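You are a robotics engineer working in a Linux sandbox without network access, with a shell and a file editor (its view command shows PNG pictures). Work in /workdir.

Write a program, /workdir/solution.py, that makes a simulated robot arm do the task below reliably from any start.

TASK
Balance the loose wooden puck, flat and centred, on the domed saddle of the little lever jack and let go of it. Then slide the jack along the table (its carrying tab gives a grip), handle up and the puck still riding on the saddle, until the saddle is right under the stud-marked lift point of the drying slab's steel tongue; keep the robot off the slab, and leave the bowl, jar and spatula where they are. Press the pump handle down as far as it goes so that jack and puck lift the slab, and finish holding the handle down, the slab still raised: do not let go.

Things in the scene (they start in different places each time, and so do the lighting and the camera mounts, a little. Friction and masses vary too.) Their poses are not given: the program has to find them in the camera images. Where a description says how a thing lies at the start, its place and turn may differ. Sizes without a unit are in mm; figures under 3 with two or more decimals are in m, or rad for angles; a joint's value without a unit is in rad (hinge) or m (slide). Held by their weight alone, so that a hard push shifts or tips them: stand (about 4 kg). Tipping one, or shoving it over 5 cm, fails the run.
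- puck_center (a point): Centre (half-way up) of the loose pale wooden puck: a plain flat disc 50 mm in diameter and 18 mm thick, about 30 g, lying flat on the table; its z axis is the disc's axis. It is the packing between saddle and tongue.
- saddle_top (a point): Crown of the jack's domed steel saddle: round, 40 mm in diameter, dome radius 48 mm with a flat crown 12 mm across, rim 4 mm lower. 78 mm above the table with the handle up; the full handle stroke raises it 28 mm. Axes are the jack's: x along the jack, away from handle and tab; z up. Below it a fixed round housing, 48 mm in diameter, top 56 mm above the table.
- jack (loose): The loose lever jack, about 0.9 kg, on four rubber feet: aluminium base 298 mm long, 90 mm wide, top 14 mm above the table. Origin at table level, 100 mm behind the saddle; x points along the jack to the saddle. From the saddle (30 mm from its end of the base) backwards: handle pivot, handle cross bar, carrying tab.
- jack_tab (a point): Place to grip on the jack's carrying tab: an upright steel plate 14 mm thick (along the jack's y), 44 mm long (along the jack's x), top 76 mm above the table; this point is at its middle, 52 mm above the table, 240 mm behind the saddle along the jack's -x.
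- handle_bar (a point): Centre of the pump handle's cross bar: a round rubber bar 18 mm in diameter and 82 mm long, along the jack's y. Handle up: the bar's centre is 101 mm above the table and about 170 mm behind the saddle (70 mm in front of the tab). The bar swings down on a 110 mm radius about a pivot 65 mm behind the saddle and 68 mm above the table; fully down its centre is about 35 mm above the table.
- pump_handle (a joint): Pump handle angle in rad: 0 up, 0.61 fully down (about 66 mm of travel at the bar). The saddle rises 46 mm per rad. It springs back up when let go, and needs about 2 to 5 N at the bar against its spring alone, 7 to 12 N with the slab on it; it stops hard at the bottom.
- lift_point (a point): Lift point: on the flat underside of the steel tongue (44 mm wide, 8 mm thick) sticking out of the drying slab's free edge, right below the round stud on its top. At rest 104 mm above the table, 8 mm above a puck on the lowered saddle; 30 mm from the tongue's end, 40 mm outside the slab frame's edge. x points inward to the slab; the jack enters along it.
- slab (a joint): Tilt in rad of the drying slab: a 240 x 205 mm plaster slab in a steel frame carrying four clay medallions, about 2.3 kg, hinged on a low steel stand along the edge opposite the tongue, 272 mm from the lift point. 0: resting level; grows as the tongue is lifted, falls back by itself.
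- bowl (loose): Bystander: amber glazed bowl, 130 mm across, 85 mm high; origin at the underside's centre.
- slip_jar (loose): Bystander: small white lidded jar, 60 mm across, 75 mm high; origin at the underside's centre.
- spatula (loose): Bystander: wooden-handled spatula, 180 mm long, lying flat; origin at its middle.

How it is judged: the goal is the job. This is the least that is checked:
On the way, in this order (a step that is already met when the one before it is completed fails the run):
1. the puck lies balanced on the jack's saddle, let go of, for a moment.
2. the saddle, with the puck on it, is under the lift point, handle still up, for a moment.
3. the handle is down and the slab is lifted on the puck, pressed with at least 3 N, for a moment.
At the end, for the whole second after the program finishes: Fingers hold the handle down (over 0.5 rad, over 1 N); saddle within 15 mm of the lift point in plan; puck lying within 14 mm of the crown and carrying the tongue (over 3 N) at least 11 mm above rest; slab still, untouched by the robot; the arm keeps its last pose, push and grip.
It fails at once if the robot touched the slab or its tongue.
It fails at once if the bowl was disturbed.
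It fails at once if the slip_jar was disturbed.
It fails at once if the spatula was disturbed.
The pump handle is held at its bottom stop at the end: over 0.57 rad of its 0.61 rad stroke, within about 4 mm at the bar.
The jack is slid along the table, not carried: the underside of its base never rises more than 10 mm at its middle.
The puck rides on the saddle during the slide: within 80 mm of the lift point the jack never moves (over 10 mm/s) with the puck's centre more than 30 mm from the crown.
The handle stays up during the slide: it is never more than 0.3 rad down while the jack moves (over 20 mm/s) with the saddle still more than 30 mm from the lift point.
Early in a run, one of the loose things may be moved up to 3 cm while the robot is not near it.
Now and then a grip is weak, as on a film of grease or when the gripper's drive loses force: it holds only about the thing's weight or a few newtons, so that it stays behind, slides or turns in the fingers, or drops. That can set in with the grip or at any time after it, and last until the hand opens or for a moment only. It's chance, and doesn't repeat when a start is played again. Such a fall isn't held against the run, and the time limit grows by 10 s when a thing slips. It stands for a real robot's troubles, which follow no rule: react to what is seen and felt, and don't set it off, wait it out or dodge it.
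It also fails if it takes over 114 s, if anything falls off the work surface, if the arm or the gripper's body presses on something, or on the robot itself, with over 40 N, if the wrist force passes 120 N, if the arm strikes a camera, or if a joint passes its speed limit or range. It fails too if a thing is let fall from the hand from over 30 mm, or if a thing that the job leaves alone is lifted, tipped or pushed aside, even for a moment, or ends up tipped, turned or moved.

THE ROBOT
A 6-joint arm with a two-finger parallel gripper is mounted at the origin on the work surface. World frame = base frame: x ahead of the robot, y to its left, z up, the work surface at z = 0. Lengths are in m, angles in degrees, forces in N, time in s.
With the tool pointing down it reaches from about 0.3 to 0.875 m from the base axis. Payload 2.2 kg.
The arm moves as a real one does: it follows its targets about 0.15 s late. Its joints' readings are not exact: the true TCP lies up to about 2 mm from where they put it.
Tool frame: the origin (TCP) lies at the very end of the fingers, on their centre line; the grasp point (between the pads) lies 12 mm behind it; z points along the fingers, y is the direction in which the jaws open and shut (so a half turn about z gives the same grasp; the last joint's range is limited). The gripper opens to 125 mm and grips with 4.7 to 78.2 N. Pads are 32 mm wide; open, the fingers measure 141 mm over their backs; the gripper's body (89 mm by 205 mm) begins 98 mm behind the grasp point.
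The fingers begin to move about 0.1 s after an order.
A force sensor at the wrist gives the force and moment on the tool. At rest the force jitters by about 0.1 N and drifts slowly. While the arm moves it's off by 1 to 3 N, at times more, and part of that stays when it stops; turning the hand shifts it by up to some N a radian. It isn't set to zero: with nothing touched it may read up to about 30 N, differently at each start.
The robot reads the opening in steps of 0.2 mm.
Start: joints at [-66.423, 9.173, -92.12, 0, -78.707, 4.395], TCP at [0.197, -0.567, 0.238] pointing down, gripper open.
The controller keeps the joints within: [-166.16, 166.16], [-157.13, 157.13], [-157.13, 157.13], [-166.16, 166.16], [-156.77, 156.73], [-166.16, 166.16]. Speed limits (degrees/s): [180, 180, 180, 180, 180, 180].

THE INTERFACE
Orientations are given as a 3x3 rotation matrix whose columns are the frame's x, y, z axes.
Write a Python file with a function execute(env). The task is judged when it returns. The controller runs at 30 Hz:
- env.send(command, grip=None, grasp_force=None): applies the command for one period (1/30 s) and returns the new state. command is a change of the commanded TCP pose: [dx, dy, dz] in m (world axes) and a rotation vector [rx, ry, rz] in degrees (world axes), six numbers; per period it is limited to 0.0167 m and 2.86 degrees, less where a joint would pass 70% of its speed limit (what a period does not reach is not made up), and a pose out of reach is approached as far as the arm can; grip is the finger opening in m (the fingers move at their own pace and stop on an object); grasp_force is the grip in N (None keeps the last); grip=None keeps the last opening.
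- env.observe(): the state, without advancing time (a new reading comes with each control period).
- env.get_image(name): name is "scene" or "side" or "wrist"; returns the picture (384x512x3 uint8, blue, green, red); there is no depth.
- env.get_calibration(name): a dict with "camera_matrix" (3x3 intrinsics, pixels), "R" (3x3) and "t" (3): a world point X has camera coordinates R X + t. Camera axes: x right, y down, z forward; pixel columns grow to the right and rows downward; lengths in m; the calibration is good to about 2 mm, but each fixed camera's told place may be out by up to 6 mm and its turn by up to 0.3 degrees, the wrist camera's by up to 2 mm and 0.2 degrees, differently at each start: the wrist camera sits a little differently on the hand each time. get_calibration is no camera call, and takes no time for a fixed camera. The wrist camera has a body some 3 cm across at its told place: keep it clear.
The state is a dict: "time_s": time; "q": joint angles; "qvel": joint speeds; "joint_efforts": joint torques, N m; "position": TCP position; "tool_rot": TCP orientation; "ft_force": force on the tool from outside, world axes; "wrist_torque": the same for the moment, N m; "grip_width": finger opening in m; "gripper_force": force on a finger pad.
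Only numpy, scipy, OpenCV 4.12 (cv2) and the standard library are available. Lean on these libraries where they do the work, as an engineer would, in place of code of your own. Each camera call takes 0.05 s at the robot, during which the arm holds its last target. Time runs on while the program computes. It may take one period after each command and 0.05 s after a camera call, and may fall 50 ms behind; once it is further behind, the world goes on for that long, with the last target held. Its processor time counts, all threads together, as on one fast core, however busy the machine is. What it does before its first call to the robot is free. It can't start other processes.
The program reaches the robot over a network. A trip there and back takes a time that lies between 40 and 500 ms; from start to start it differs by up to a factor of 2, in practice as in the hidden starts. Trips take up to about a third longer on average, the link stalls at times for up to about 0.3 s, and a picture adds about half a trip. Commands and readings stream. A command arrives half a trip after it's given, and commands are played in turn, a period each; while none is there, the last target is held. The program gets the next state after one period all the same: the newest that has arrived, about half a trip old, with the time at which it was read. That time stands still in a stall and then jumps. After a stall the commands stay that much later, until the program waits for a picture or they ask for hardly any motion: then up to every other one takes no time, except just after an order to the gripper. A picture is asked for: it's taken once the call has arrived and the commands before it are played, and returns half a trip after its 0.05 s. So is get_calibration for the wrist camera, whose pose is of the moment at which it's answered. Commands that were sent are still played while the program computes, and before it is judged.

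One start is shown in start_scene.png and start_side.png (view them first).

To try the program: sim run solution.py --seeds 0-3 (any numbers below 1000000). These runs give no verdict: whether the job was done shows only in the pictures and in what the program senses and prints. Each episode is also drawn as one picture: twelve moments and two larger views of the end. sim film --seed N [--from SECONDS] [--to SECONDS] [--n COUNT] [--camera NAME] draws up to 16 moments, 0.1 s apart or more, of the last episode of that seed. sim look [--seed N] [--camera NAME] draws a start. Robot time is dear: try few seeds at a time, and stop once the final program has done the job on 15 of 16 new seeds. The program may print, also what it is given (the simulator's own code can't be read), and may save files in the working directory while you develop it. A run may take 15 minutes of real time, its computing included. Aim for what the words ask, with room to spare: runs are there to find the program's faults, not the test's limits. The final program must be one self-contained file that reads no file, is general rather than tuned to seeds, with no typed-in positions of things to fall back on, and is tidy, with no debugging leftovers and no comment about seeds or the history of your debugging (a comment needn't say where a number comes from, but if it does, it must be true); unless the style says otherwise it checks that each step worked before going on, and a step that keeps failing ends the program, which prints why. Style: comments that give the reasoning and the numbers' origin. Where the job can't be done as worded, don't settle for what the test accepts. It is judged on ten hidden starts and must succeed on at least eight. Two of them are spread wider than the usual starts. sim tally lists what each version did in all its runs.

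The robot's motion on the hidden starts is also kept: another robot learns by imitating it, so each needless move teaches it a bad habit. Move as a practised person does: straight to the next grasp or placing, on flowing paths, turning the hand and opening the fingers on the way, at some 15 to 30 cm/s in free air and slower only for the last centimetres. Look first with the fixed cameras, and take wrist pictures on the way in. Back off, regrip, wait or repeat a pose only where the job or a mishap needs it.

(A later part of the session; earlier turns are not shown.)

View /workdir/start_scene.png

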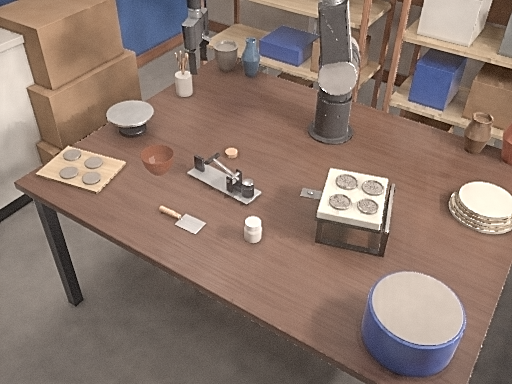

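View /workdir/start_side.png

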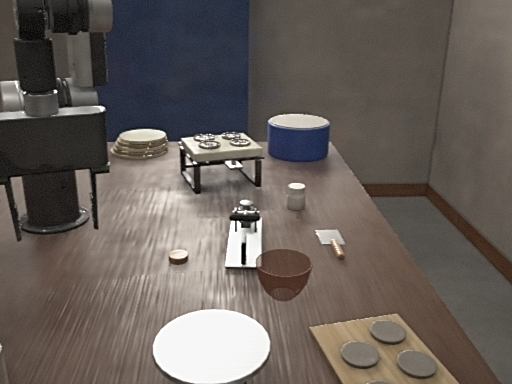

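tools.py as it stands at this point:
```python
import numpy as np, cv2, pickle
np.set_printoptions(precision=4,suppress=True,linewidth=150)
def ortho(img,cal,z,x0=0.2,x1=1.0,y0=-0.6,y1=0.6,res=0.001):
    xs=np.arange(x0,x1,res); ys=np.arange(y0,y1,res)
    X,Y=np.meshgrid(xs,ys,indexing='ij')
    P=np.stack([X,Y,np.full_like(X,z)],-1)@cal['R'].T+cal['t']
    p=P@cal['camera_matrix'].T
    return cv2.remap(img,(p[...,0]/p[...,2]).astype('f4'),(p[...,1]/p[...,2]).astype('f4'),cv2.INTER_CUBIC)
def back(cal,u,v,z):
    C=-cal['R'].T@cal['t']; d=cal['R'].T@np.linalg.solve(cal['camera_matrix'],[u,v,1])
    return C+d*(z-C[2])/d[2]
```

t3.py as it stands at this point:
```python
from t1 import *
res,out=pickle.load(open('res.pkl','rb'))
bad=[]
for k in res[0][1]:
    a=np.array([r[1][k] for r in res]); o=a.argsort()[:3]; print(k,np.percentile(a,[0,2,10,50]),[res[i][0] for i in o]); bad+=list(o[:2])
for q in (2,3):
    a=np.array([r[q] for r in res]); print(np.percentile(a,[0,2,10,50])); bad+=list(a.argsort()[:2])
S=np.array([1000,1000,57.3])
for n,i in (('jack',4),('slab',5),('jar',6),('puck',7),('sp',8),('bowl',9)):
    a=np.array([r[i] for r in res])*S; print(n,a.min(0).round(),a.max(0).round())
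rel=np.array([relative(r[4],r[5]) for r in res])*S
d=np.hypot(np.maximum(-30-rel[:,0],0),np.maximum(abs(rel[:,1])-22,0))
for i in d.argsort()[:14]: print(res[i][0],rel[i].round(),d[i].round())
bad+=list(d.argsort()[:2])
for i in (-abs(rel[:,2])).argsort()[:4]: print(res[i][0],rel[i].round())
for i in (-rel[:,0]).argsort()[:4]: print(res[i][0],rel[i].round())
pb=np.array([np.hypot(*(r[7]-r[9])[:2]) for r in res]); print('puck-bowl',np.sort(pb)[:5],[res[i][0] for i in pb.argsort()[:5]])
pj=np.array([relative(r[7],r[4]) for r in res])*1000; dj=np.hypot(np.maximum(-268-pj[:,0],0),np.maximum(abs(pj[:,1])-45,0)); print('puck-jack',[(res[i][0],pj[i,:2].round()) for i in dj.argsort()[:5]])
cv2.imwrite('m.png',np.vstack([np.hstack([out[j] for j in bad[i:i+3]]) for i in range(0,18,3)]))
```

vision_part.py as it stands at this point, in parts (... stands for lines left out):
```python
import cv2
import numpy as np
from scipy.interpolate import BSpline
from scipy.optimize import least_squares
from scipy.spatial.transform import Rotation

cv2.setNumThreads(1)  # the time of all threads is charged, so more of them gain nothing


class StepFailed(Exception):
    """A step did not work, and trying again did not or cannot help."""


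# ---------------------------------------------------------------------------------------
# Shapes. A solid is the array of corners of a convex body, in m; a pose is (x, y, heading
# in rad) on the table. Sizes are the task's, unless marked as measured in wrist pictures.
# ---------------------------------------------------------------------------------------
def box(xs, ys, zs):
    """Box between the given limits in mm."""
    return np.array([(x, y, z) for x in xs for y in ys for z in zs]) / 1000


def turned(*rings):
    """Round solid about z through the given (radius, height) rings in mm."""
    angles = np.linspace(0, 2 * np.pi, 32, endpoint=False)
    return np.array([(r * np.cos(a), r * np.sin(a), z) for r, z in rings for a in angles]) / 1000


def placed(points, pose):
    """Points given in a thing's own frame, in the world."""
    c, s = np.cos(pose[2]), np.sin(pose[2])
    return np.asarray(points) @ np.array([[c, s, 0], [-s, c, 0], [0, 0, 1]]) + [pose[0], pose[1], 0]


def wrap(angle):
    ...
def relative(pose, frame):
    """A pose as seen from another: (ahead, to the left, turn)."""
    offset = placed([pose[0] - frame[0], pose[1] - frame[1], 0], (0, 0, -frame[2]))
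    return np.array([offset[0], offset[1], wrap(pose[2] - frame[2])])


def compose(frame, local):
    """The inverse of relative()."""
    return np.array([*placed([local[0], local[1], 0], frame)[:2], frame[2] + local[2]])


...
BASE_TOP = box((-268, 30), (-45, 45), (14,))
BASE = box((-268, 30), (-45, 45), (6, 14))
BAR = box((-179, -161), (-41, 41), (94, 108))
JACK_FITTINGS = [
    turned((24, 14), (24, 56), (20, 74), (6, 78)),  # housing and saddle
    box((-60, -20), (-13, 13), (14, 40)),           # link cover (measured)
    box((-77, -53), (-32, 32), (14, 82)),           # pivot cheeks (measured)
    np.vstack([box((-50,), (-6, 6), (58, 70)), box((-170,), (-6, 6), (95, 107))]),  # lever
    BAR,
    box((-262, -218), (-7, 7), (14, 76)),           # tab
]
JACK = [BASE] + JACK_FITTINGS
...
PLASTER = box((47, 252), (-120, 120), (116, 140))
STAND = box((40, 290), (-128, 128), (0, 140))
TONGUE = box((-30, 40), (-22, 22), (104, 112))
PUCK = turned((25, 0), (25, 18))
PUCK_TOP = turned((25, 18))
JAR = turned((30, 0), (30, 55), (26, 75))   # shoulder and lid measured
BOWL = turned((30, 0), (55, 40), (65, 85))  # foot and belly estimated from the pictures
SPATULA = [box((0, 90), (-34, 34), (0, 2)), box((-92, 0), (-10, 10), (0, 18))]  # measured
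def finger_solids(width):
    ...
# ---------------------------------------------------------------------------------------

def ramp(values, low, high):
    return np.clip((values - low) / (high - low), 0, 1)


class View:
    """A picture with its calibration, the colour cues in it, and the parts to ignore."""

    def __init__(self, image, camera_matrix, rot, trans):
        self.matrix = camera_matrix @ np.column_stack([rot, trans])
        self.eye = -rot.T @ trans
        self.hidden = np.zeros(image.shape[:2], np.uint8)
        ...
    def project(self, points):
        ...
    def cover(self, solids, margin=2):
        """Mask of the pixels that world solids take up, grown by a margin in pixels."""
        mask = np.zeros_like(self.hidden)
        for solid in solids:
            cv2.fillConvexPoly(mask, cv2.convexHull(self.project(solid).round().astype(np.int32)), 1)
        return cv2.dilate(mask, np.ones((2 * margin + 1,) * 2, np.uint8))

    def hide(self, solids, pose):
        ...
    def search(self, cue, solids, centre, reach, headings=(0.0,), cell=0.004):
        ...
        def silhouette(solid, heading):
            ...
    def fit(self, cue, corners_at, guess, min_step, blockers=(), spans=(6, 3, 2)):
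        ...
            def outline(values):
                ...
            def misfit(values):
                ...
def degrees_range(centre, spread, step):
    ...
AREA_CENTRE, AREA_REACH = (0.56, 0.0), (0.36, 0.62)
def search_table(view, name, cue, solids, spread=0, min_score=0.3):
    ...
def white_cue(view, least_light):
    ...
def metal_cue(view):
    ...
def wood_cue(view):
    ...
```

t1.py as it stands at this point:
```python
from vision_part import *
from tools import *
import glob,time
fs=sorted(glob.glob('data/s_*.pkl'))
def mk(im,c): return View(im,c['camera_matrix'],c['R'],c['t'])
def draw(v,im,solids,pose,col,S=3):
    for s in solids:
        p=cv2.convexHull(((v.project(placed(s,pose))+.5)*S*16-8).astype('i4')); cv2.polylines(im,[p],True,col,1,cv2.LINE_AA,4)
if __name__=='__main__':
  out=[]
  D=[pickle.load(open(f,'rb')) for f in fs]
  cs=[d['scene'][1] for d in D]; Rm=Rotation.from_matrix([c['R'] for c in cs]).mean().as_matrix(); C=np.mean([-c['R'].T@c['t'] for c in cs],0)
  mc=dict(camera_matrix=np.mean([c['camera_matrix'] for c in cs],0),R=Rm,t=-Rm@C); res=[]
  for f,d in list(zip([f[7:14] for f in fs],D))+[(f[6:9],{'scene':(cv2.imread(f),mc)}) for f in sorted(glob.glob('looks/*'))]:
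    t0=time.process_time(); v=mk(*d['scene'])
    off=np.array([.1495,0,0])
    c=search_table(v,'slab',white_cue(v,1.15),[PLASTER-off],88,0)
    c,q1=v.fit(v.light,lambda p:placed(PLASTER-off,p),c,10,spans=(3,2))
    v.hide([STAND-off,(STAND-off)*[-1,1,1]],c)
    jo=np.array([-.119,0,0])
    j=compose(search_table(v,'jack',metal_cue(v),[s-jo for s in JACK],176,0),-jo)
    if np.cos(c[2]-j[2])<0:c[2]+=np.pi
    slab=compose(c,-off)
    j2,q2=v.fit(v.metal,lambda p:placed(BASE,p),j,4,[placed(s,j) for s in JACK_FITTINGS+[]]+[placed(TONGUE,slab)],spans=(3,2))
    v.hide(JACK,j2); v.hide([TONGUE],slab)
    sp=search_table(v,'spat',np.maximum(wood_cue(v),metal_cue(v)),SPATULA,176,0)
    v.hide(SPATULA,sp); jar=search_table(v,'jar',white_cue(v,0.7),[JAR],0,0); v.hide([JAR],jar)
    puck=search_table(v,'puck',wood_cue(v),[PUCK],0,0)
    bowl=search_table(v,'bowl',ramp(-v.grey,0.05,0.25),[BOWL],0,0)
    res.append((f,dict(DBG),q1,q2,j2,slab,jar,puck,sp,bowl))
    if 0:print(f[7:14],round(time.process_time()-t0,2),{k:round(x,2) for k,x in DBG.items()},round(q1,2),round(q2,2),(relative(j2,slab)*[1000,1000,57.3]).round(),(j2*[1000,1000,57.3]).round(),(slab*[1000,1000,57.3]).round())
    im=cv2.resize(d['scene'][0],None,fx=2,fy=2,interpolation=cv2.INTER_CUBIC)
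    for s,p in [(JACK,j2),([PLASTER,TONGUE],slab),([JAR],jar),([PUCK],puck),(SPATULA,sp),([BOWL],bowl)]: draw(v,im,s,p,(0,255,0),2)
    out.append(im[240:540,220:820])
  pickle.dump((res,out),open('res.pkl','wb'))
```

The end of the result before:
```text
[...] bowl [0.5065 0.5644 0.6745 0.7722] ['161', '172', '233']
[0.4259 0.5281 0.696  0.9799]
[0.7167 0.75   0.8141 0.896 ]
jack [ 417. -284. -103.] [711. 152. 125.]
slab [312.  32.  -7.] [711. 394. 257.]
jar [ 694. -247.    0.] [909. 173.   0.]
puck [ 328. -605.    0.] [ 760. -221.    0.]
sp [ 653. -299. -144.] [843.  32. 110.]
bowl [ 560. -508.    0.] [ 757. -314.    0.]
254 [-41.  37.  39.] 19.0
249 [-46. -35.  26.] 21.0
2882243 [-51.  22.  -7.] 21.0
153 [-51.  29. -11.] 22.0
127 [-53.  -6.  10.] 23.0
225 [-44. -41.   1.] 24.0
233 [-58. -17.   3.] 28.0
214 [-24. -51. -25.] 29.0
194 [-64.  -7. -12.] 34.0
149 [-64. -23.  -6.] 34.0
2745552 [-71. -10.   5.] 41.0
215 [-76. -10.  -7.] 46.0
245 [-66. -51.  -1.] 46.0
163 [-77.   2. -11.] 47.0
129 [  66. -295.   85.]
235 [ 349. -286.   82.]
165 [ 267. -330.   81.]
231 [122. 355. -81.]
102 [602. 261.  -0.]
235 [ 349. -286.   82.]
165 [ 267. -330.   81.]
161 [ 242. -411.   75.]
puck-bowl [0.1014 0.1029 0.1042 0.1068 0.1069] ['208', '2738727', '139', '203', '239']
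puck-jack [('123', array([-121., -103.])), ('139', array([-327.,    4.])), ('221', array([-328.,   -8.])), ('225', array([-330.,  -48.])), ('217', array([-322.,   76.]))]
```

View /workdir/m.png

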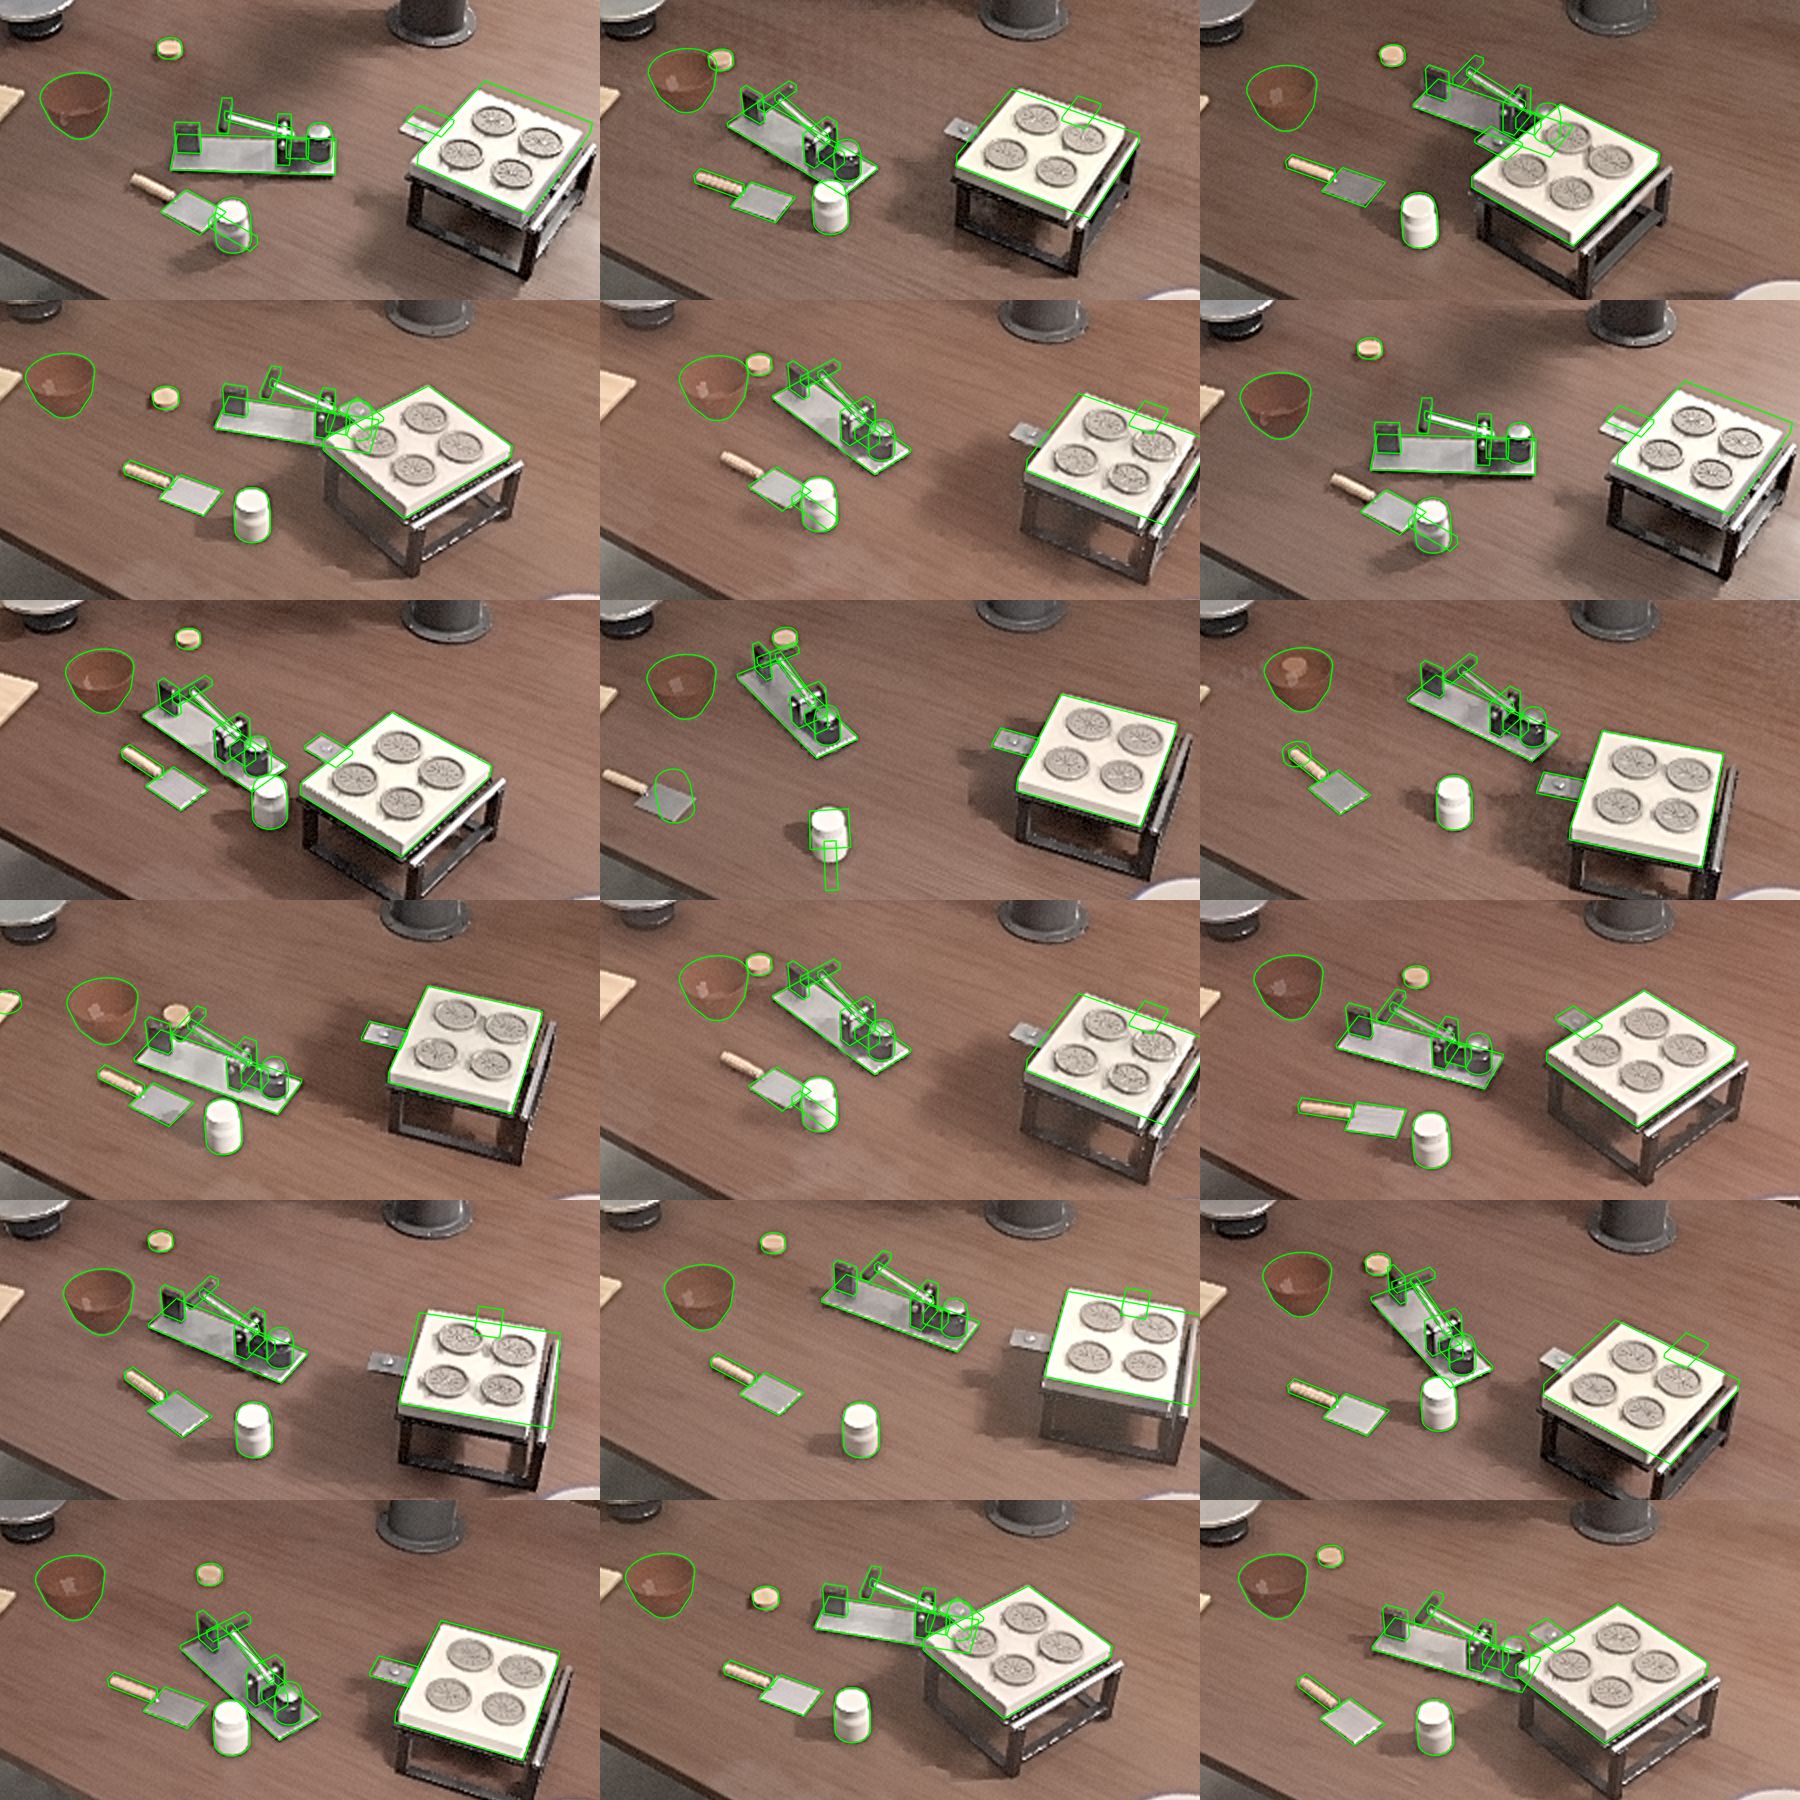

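```bash
cd /workdir; cat > solution.py <<'E'
"""Balance the puck on the jack, slide the jack under the slab's tongue and pump it up.

The scene camera finds everything roughly; the wrist camera, on the way to each grasp or
placing, finds it to about a millimetre. Every step is checked by a picture or by feel.
"""
import itertools

import cv2
import numpy as np
from scipy.interpolate import BSpline
from scipy.optimize import least_squares
from scipy.spatial.transform import Rotation

cv2.setNumThreads(1)  # the time of all threads is charged, so more of them gain nothing


class StepFailed(Exception):
    """A step did not work, and trying again did not or cannot help."""


# ---------------------------------------------------------------------------------------
# Shapes. A solid is the array of corners of a convex body, in m; a pose is (x, y, heading
# in rad) on the table. Sizes are the task's, unless marked as measured in camera pictures.
# ---------------------------------------------------------------------------------------

def box(xs, ys, zs):
    """Box between the given limits in mm."""
    return np.array(list(itertools.product(xs, ys, zs))) / 1000


def turned(*rings):
    """Round solid about z through the given (radius, height) rings in mm."""
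    angles = np.linspace(0, 2 * np.pi, 32, endpoint=False)
    return np.array([(r * np.cos(a), r * np.sin(a), z) for r, z in rings for a in angles]) / 1000


def placed(points, pose):
    """Points given in a thing's own frame, in the world."""
    c, s = np.cos(pose[2]), np.sin(pose[2])
    return np.asarray(points) @ np.array([[c, s, 0], [-s, c, 0], [0, 0, 1]]) + [pose[0], pose[1], 0]


def all_placed(solids, pose):
    return [placed(solid, pose) for solid in solids]


def wrap(angle):
    return (angle + np.pi) % (2 * np.pi) - np.pi


def relative(pose, frame):
    """A pose as seen from another: (ahead, to the left, turn)."""
    offset = placed([pose[0] - frame[0], pose[1] - frame[1], 0], (0, 0, -frame[2]))
    return np.array([offset[0], offset[1], wrap(pose[2] - frame[2])])


def compose(frame, local):
    """The inverse of relative()."""
    return np.array([*placed([local[0], local[1], 0], frame)[:2], frame[2] + local[2]])


def fan(centre, spread, step):
    """Headings in rad, up to `spread` degrees to both sides of `centre` (rad)."""
    return centre + np.radians(np.arange(-spread, spread + step / 2, step))


DIRECTIONS = np.array([(np.cos(a), np.sin(a), 0) for a in fan(0, 179, 2)] + [(0, 0, 1), (0, 0, -1)]).T


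def clearance(solids, obstacles):
    """Least gap, sideways or in height, between two sets of world solids (separating axes)."""
    fronts = np.array([(solid @ DIRECTIONS).max(axis=0) for solid in solids])
    backs = np.array([(solid @ DIRECTIONS).min(axis=0) for solid in obstacles])
    return (backs[:, None] - fronts).max(axis=2).min()


# The jack, with its origin under the saddle.
SADDLE_HEIGHT = 0.078
TAB_X, TAB_HEIGHT, TAB_THICKNESS = -0.240, 0.052, 0.014
PIVOT_X, PIVOT_HEIGHT, LEVER, BAR_RADIUS, STROKE = -0.065, 0.068, 0.110, 0.009, 0.61
BASE = box((-268, 30), (-45, 45), (6, 14))  # underside estimated
BASE_TOP = box((-268, 30), (-45, 45), (14,))
HOUSING = turned((24, 14), (24, 56), (20, 74), (6, 78))
BAR = box((-179, -161), (-41, 41), (95, 107))
FITTINGS = [
    HOUSING, BAR,
    box((-60, -20), (-13, 13), (14, 40)),  # link cover, estimated
    box((-77, -53), (-32, 32), (14, 82)),  # pivot cheeks, measured
    np.vstack([box((-50,), (-6, 6), (58, 70)), box((-170,), (-6, 6), (95, 107))]),  # lever
    box((-262, -218), (-7, 7), (14, 76)),  # tab
]
JACK = [BASE] + FITTINGS

# The slab, with its origin under the lift point. The plaster's place and heights and the
# outline of the stand are measured.
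PLASTER = box((47, 252), (-120, 120), (116, 140))
PLASTER_TOP = box((47, 252), (-120, 120), (140,))
STAND = box((40, 290), (-128, 128), (0, 140))
DECK = box((40, 290), (-128, 128), (108, 155))  # frame, plaster and medallions
TONGUE = box((-30, 45), (-22, 22), (104, 112))
TONGUE_TOP = box((-30, 45), (-22, 22), (112,))
HINGE = np.array([0.272, 0, 0.112])  # taken as level with the tongue's top

PUCK_DIAMETER = 0.050
PUCK = turned((25, 0), (25, 18))
PUCK_TOP = turned((25, 18))
ON_SADDLE = np.array([0, 0, SADDLE_HEIGHT])

JAR = turned((30, 0), (30, 55), (26, 75))   # shoulder and lid estimated
BOWL = turned((30, 0), (55, 40), (65, 85))  # foot and belly estimated
BLADE = box((0, 90), (-34, 34), (0, 2))     # the spatula's two parts, measured
HAFT = box((-92, 0), (-10, 10), (0, 18))

# The gripper in the tool frame.
GRASP_DEPTH = 0.012
GRIPPER_BODY = box((-45, 45), (-103, 103), (-170, -110))


def finger_solids(width):
    half = 500 * width
    return [box((-16, 16), (side * half, side * (half + 8)), (-110, 0)) for side in (-1, 1)]


# ---------------------------------------------------------------------------------------
# Vision: a template search finds a thing, a fit to its outline then places it exactly.
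# ---------------------------------------------------------------------------------------

def ramp(values, low, high):
    return np.clip((values - low) / (high - low), 0, 1)


class View:
    """A picture with its calibration, the colour cues in it, and the parts to ignore."""

    def __init__(self, image, camera_matrix, rot, trans):
        self.matrix = camera_matrix @ np.column_stack([rot, trans])
        self.eye = -rot.T @ trans
        self.hidden = np.zeros(image.shape[:2], np.uint8)
        blue, green, red = cv2.split(cv2.GaussianBlur(image.astype(np.float32), (0, 0), 0.6))

        # The lighting varies, so colours are judged against the brown table, which fills
        # most of this window in the scene and wrist pictures.
        window = np.s_[100:270:2, 60:450:2]
        ratio = (blue + 8) / (red + 8)  # the same in light and shade; 8 calms black pixels
        table_ratio = np.percentile(ratio[window], 35)
        greyness = (ratio - table_ratio) / (1 - table_ratio)  # 0: table, 1: neutral grey
        brightness = green / np.median(green[window])
        yellow = (green - blue) - 0.35 * (red - green)  # about 0 on brown and on grey
        yellow -= np.median(yellow[window])

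        # Cues for searching: 1 on that material, 0 on the table.
        self.metal = ramp(greyness, 0.2, 0.7)
        self.plaster = ramp(greyness, 0.15, 0.35) * ramp(brightness, 1.15, 1.45)
        self.china = ramp(greyness, 0.15, 0.35) * ramp(brightness, 0.7, 1.0)
        self.wood = ramp(yellow, 3, 10) * ramp(brightness, 0.6, 0.9)
        self.amber = ramp(-greyness, 0.05, 0.25)
        # Cues for outlines: linear in the pixel values, so that blur does not shift an edge,
        # and scaled so that a fall of 1 per pixel is well above the noise.
        self.light_edge = green / 8
        self.metal_edge = (blue - table_ratio * red) / 4
        self.wood_edge = (green + 3 * yellow) / 12

    def project(self, points):
        pixels = points @ self.matrix[:, :3].T + self.matrix[:, 3]
        return pixels[..., :2] / pixels[..., 2:]

    def sees(self, points):
        """Whether all these world points are in the picture and not hidden."""
        cols, rows = self.project(points).round().astype(int).T
        height, width = self.hidden.shape
        inside = (cols >= 0) & (cols < width) & (rows >= 0) & (rows < height)
        return inside.all() and not self.hidden[rows, cols].any()

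    def cover(self, solids, margin=2):
        """Mask of the pixels that world solids take up, grown by a margin in pixels."""
        mask = np.zeros_like(self.hidden)
        for solid in solids:
            cv2.fillConvexPoly(mask, cv2.convexHull(self.project(solid).round().astype(np.int32)), 1)
        return cv2.dilate(mask, np.ones((2 * margin + 1,) * 2, np.uint8))

    def hide(self, solids, margin=2):
        self.hidden |= self.cover(solids, margin)

    def search(self, layers, centre, reach, headings=(0.0,), cell=0.003, max_radius=1.0):
        """Best pose within `reach` of `centre` and `max_radius` of the robot, and its score.

        A layer is a cue and the solids that show it. The cue is redrawn as a map of the
        plane at their height, where moving the thing only shifts its silhouette. The score
        is the mean cue inside the silhouette less that in a rim around it: 1 at best.
        """
        centre = np.asarray(centre[:2])
        steps = np.ceil(np.broadcast_to(reach, 2) / cell).astype(int)
        rim = max(2, round(0.012 / cell))

        def grid(border):
            return np.meshgrid(*(c + cell * np.arange(-n - border, n + border + 1)
                                 for c, n in zip(centre, steps)))

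        def silhouette(solid, heading, height):
            rays = placed(solid, (*centre, heading)) - self.eye
            return (self.eye[:2] + rays[:, :2] * (height - self.eye[2]) / rays[:, 2:] - centre) / cell

        scores = np.zeros((len(headings), 2 * steps[1] + 1, 2 * steps[0] + 1))
        for cue, solids in layers:
            height = solids[0][:, 2].mean()
            shapes = [[silhouette(solid, heading, height) for solid in solids] for heading in headings]
            half = int(max(np.abs(part).max() for shape in shapes for part in shape)) + rim + 1
            xs, ys = grid(half)
            pixels = self.project(np.dstack([xs, ys, np.full_like(xs, height)])).astype(np.float32)
            evidence = np.where(self.hidden, 0, cue - 0.5).astype(np.float32)
            plan = cv2.remap(evidence, pixels, None, cv2.INTER_LINEAR)
            for score, shape in zip(scores, shapes):
                inside = np.zeros((2 * half + 1,) * 2, np.uint8)
                for part in shape:
                    cv2.fillConvexPoly(inside, cv2.convexHull((16 * (part + half)).astype(np.int32)), 1, shift=4)
                around = cv2.dilate(inside, np.ones((2 * rim + 1,) * 2, np.uint8)) - inside
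                template = (inside / inside.sum() - around / around.sum()).astype(np.float32)
                score += cv2.matchTemplate(plan, template, cv2.TM_CCORR) / len(layers)

        xs, ys = grid(0)
        scores[:, np.hypot(xs, ys) > max_radius] = -1
        turn, row, col = np.unravel_index(scores.argmax(), scores.shape)
        return np.array([xs[row, col], ys[row, col], headings[turn]]), scores.max()

    def fit(self, cue, solids, guess, blockers=(), spans=(3, 2), place=placed):
        """Adjust the values `guess` until the outlines of place(solid, values) lie where
        `cue` falls off. `blockers` are world solids in front of or confusingly near them.

        Each round looks for edges within one of `spans` (pixels). Returns the values and the
        share of the visible outline that ends up within a pixel of an edge.
        """
        values = np.array(guess, float)
        unusable = self.hidden | self.cover(blockers)
        size = np.array(unusable.shape[::-1])
        corners = np.vstack(solids)
        firsts = np.cumsum([0] + [len(solid) for solid in solids])
        for span in spans:
            # One sample per 1.5 pixels of outline, each a fixed blend of two corners a and b.
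            pixels = self.project(place(corners, values))
            hulls = [first + cv2.convexHull(pixels[first:end].astype(np.float32), returnPoints=False).ravel()
                     for first, end in zip(firsts, firsts[1:])]
            a, b = np.concatenate(hulls), np.concatenate([np.roll(hull, -1) for hull in hulls])
            lengths = np.linalg.norm(pixels[b] - pixels[a], axis=1)
            along = np.interp(np.arange(0.5, lengths.sum(), 1.5), np.r_[0, lengths.cumsum()], np.arange(len(a) + 1))
            side = along.astype(int)
            a, b, blend = a[side], b[side], (along - side)[:, None]
            normals = (pixels[b] - pixels[a])[:, ::-1] * [1, -1] / lengths[side, None]

            def outline(trial):
                moved = self.project(place(corners, trial))
                return moved[a] * (1 - blend) + moved[b] * blend

            points = outline(values)
            cols, rows = np.clip(points, 0, size - 1).astype(int).T
            visible = (unusable[rows, cols] == 0) & np.all((points > 3) & (points < size - 4), axis=1)
            offsets = np.arange(-span - 0.5, span + 0.6, 0.25)
            probes = (points[:, None] + offsets[:, None] * normals[:, None]).astype(np.float32)
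            profile = cv2.remap(cue, probes, None, cv2.INTER_CUBIC, borderMode=cv2.BORDER_REPLICATE)
            fall = profile[:, :-4] - profile[:, 4:]
            peak = fall.argmax(axis=1)
            found = visible & (fall.max(axis=1) > 1) & (peak > 0) & (peak < fall.shape[1] - 1)
            if found.sum() < 10:
                return values, 0.0
            edges = points + offsets[peak + 2, None] * normals

            def misfit(trial):
                return ((outline(trial) - edges) * normals).sum(axis=1)[found]

            # The weak pull to the last values holds whatever the visible edges leave free.
            last = values
            values = least_squares(lambda trial: np.r_[misfit(trial), 20 * (trial - last)], last,
                                   loss="cauchy", f_scale=span / 4, x_scale=0.01, max_nfev=8).x
        return values, (np.abs(misfit(values)) < 1).sum() / visible.sum()


TABLE_CENTRE, TABLE_REACH = (0.56, 0.0), (0.38, 0.66)  # takes in the arm's reach ahead of it
ARM_REACH = 0.875
MIN_MATCH = 0.3  # bare table scores near 0, a thing in full view 0.6 to 0.9


def locate(view, layers, near=None, spread=0, max_radius=1.0):
    """Pose and score of a thing: anywhere on the table, or close to where it last was."""
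    if near is None:
        near, _ = view.search(layers, TABLE_CENTRE, TABLE_REACH, fan(0, spread, 8), 0.008, max_radius)
    return view.search(layers, near, 0.05, fan(near[2], min(spread, 12), 3), max_radius=max_radius)


def find_slab(view):
    """The slab in a scene picture, as its two possible poses half a turn apart."""
    middle = PLASTER.mean(axis=0) * [1, 1, 0]
    rough, score = locate(view, [(view.plaster, [PLASTER_TOP - middle])], spread=88)
    # Lit side faces can make the top look a quarter turn off; the outline tells which it is.
    solids = [PLASTER_TOP - middle, PLASTER - middle]
    pose, share = max((view.fit(view.light_edge, solids, rough + [0, 0, turn], spans=(4, 2, 2))
                       for turn in (0, np.pi / 2)), key=lambda result: result[1])
    note("slab", score, share)
    if score < MIN_MATCH or share < 0.4:
        raise StepFailed("cannot see the slab")
    return [compose(pose + [0, 0, turn], -middle) for turn in (0, np.pi)]


class Survey:
    """Everything but the puck, as the scene camera places it (up to some 15 mm out)."""

    def __init__(self, view, earlier=None):
        self.view = view
        slabs = [earlier.slab] if earlier else find_slab(view)  # the stand is not a loose thing
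        view.hide([placed(STAND, pose) for pose in slabs])

        middle = BASE.mean(axis=0) * [1, 1, 0]
        rough, score = locate(view, [(view.metal, [solid - middle for solid in JACK])],
                              earlier and compose(earlier.jack, middle), spread=176)
        if score < MIN_MATCH:
            raise StepFailed("cannot see the jack")
        rough = compose(rough, -middle)
        # The jack has to get at the tongue, so that is the side which faces it.
        self.slab = min(slabs, key=lambda pose: np.hypot(*(pose - rough)[:2]))
        view.hide([placed(TONGUE, self.slab)])
        self.jack, share = view.fit(view.metal_edge, [BASE], rough, all_placed(FITTINGS, rough))
        note("jack", score, share)
        view.hide(all_placed(JACK, self.jack), margin=0)

        self.poses, self.bystanders = {}, []
        for name, layers, spread in (("spatula", [(view.metal, [BLADE]), (view.wood, [HAFT])], 176),
                                     ("jar", [(view.china, [JAR])], 0),
                                     ("bowl", [(view.amber, [BOWL])], 0)):
            pose, score = locate(view, layers, earlier and earlier.poses.get(name), spread)
            note(name, score)
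            if score < MIN_MATCH and earlier:
                pose = earlier.poses.get(name)  # the arm may be in the way now
            elif score < MIN_MATCH:
                pose = None
            if pose is None:
                print(f"the {name} is not to be seen within reach")
                continue
            solids = [placed(parts[0], pose) for _, parts in layers]
            self.poses[name] = pose
            self.bystanders += solids
            view.hide(solids, margin=3 if name == "spatula" else 0)
def note(*a): DBG[a[0]]=np.round(a[1:],2)
DBG={}
E
cat > t1.py <<'E'
from solution import *
import solution
from tools import *
import glob,time
fs=sorted(glob.glob('data/s_*.pkl'))
def mk(im,c): return View(im,c['camera_matrix'],c['R'],c['t'])
def draw(v,im,solids,pose,col,S=3):
    for s in solids:
        p=cv2.convexHull(((v.project(placed(s,pose))+.5)*S*16-8).astype('i4')); cv2.polylines(im,[p],True,col,1,cv2.LINE_AA,4)
if __name__=='__main__':
  out=[]
  D=[pickle.load(open(f,'rb')) for f in fs]
  cs=[d['scene'][1] for d in D]; Rm=Rotation.from_matrix([c['R'] for c in cs]).mean().as_matrix(); C=np.mean([-c['R'].T@c['t'] for c in cs],0)
  mc=dict(camera_matrix=np.mean([c['camera_matrix'] for c in cs],0),R=Rm,t=-Rm@C); res=[]
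  for f,d in list(zip([f[7:14] for f in fs],D))+[(f[6:9],{'scene':(cv2.imread(f),mc)}) for f in sorted(glob.glob('looks/*'))]:
    t0=time.process_time(); v=mk(*d['scene'])
    try: s=Survey(v)
    except StepFailed as e: print(f,e,DBG); continue
    puck,sc=locate(v,[(v.wood,[PUCK])],max_radius=.85); note('puck',sc)
    if 'side' in d:
        w=mk(*d['side']); w.hide(s.bystanders[:2],8); p2,sc2=locate(w,[(w.wood,[PUCK])],max_radius=.85); print(f,round(time.process_time()-t0,2),round(sc,2),round(sc2,2),((p2-puck)*1000).round())
    g={k+str(i):x for k,a in DBG.items() for i,x in enumerate(a)}
    res.append((f,g,1,1,s.jack,s.slab,s.poses['jar'],puck,s.poses['spatula'],s.poses['bowl']))
    im=cv2.resize(d['scene'][0],None,fx=2,fy=2,interpolation=cv2.INTER_CUBIC)
    for q,p in [(JACK,s.jack),([PLASTER_TOP,TONGUE],s.slab),([PUCK],puck),(s.bystanders,(0,0,0))]: draw(v,im,q,p,(0,255,0),2)
    cv2.putText(im,f,(230,260),0,.6,(255,255,255))
    out.append(im[240:540,220:820])
  pickle.dump((res,out),open('res.pkl','wb'))
E
OMP_NUM_THREADS=1 python3 t1.py; python3 t3.py
```

View /workdir/m.png

```text
2684945 0.43 0.79 0.56 [16. 21.  0.]
2738727 0.39 0.68 0.54 [-1. -5.  0.]
2745552 0.38 0.65 0.64 [0. 8. 0.]
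2802939 0.38 0.58 0.43 [-6.  8.  0.]
2817980 0.37 0.75 0.71 [0. 7. 0.]
2882243 0.37 0.73 0.67 [ 0. 16.  0.]
2887389 0.37 0.72 0.73 [ 0. -2.  0.]
2891532 0.37 0.64 0.58 [16. 11.  0.]
2924789 0.36 0.78 0.52 [ 2. -2.  0.]
2929335 0.45 0.65 0.64 [-5. 14.  0.]
2933431 0.41 0.78 0.57 [10. 18.  0.]
2968628 0.38 0.77 0.66 [ 5. 26.  0.]
2987321 0.37 0.75 0.62 [16. 10.  0.]
2993068 0.36 0.8 0.36 [-11.   1.   0.]
2994256 0.37 0.77 0.62 [-10.   9.   0.]
3025102 0.35 0.83 0.69 [-8. -8.  0.]
3025816 0.36 0.75 0.41 [-5.  2.  0.]
3058762 0.37 0.8 0.61 [-8. -2.  0.]
3075824 0.37 0.8 0.6 [5. 2. 0.]
3089604 0.37 0.74 0.8 [11.  8.  0.]
3096274 0.36 0.8 0.66 [-8. -5.  0.]
3139716 0.36 0.8 0.51 [ 0. -0.  0.]
3266474 0.36 0.76 0.67 [-8. 11.  0.]
3275215 0.37 0.66 0.7 [ 8. 32.  0.]
112 cannot see the slab {'slab': array([0.61, 0.21]), 'jack': array([0.65, 0.94]), 'spatula': array([0.69]), 'jar': array([0.92]), 'bowl': array([0.75]), 'puck': array([0.29])}
164 cannot see the slab {'slab': array([0.67, 0.21]), 'jack': array([0.77, 0.86]), 'spatula': array([0.69]), 'jar': array([0.74]), 'bowl': array([0.74]), 'puck': array([0.75])}
175 cannot see the slab {'slab': array([0.64, 0.35]), 'jack': array([0.75, 0.8 ]), 'spatula': array([0.73]), 'jar': array([0.9]), 'bowl': array([0.85]), 'puck': array([0.78])}
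190 cannot see the slab {'slab': array([0.59, 0.4 ]), 'jack': array([0.69, 0.89]), 'spatula': array([0.73]), 'jar': array([0.84]), 'bowl': array([0.85]), 'puck': array([0.78])}
slab0 [0.5    0.5258 0.579  0.68  ] ['2929335', '144', '204']
slab1 [0.42   0.4758 0.579  0.87  ] ['162', '256', '127']
jack0 [0.48   0.5258 0.64   0.75  ] ['131', '254', '157']
jack1 [0.71   0.7374 0.81   0.89  ] ['213', '101', '224']
spatula0 [0.53   0.6058 0.659  0.72  ] ['161', '238', '187']
jar0 [0.41   0.6332 0.74   0.89  ] ['119', '145', '227']
bowl0 [0.51   0.5658 0.67   0.77  ] ['161', '172', '2887389']
puck0 [0.28  0.349 0.589 0.77 ] ['171', '134', '111']
[1. 1. 1. 1.]
[1. 1. 1. 1.]
jack [ 417. -284. -103.] [712. 152. 125.]
slab [366.  32.  -1.] [783. 475. 358.]
jar [ 368. -685.    0.] [909. 173.   0.]
puck [ 174. -493.    0.] [811. 622.   0.]
sp [ 653. -323.   61.] [ 883. -104.  112.]
bowl [ 560. -508.    0.] [ 757. -314.    0.]
254 [-42.  36.  39.] 18.0
249 [-46. -35.  27.] 21.0
2882243 [-52.  20.  -7.] 22.0
153 [-52.  28. -11.] 23.0
225 [-44. -42.   1.] 24.0
127 [-55.  14.  10.] 25.0
233 [-58. -17.   4.] 28.0
214 [-24. -52. -24.] 30.0
194 [-61. -12. -12.] 31.0
206 [-63.  22.  27.] 33.0
149 [-67. -25.  -6.] 37.0
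215 [-75. -10.  -7.] 45.0
245 [-65. -51.  -1.] 46.0
163 [-77.   1. -11.] 47.0
102 [-302. -262.  180.]
3275215 [ 145.  391. -115.]
123 [ 132.  309. -112.]
106 [  22.  349. -109.]
3275215 [ 145.  391. -115.]
158 [145. 385. -85.]
2745552 [ 142. -238.   95.]
114 [139. 276. -97.]
puck-bowl [0.1014 0.1021 0.1027 0.1068 0.1069] ['208', '139', '2738727', '203', '239']
puck-jack [('123', array([-122., -101.])), ('221', array([-325.,   -7.])), ('181', array([-270.,  103.])), ('139', array([-328.,    1.])), ('2802939', array([-312.,   88.]))]
```

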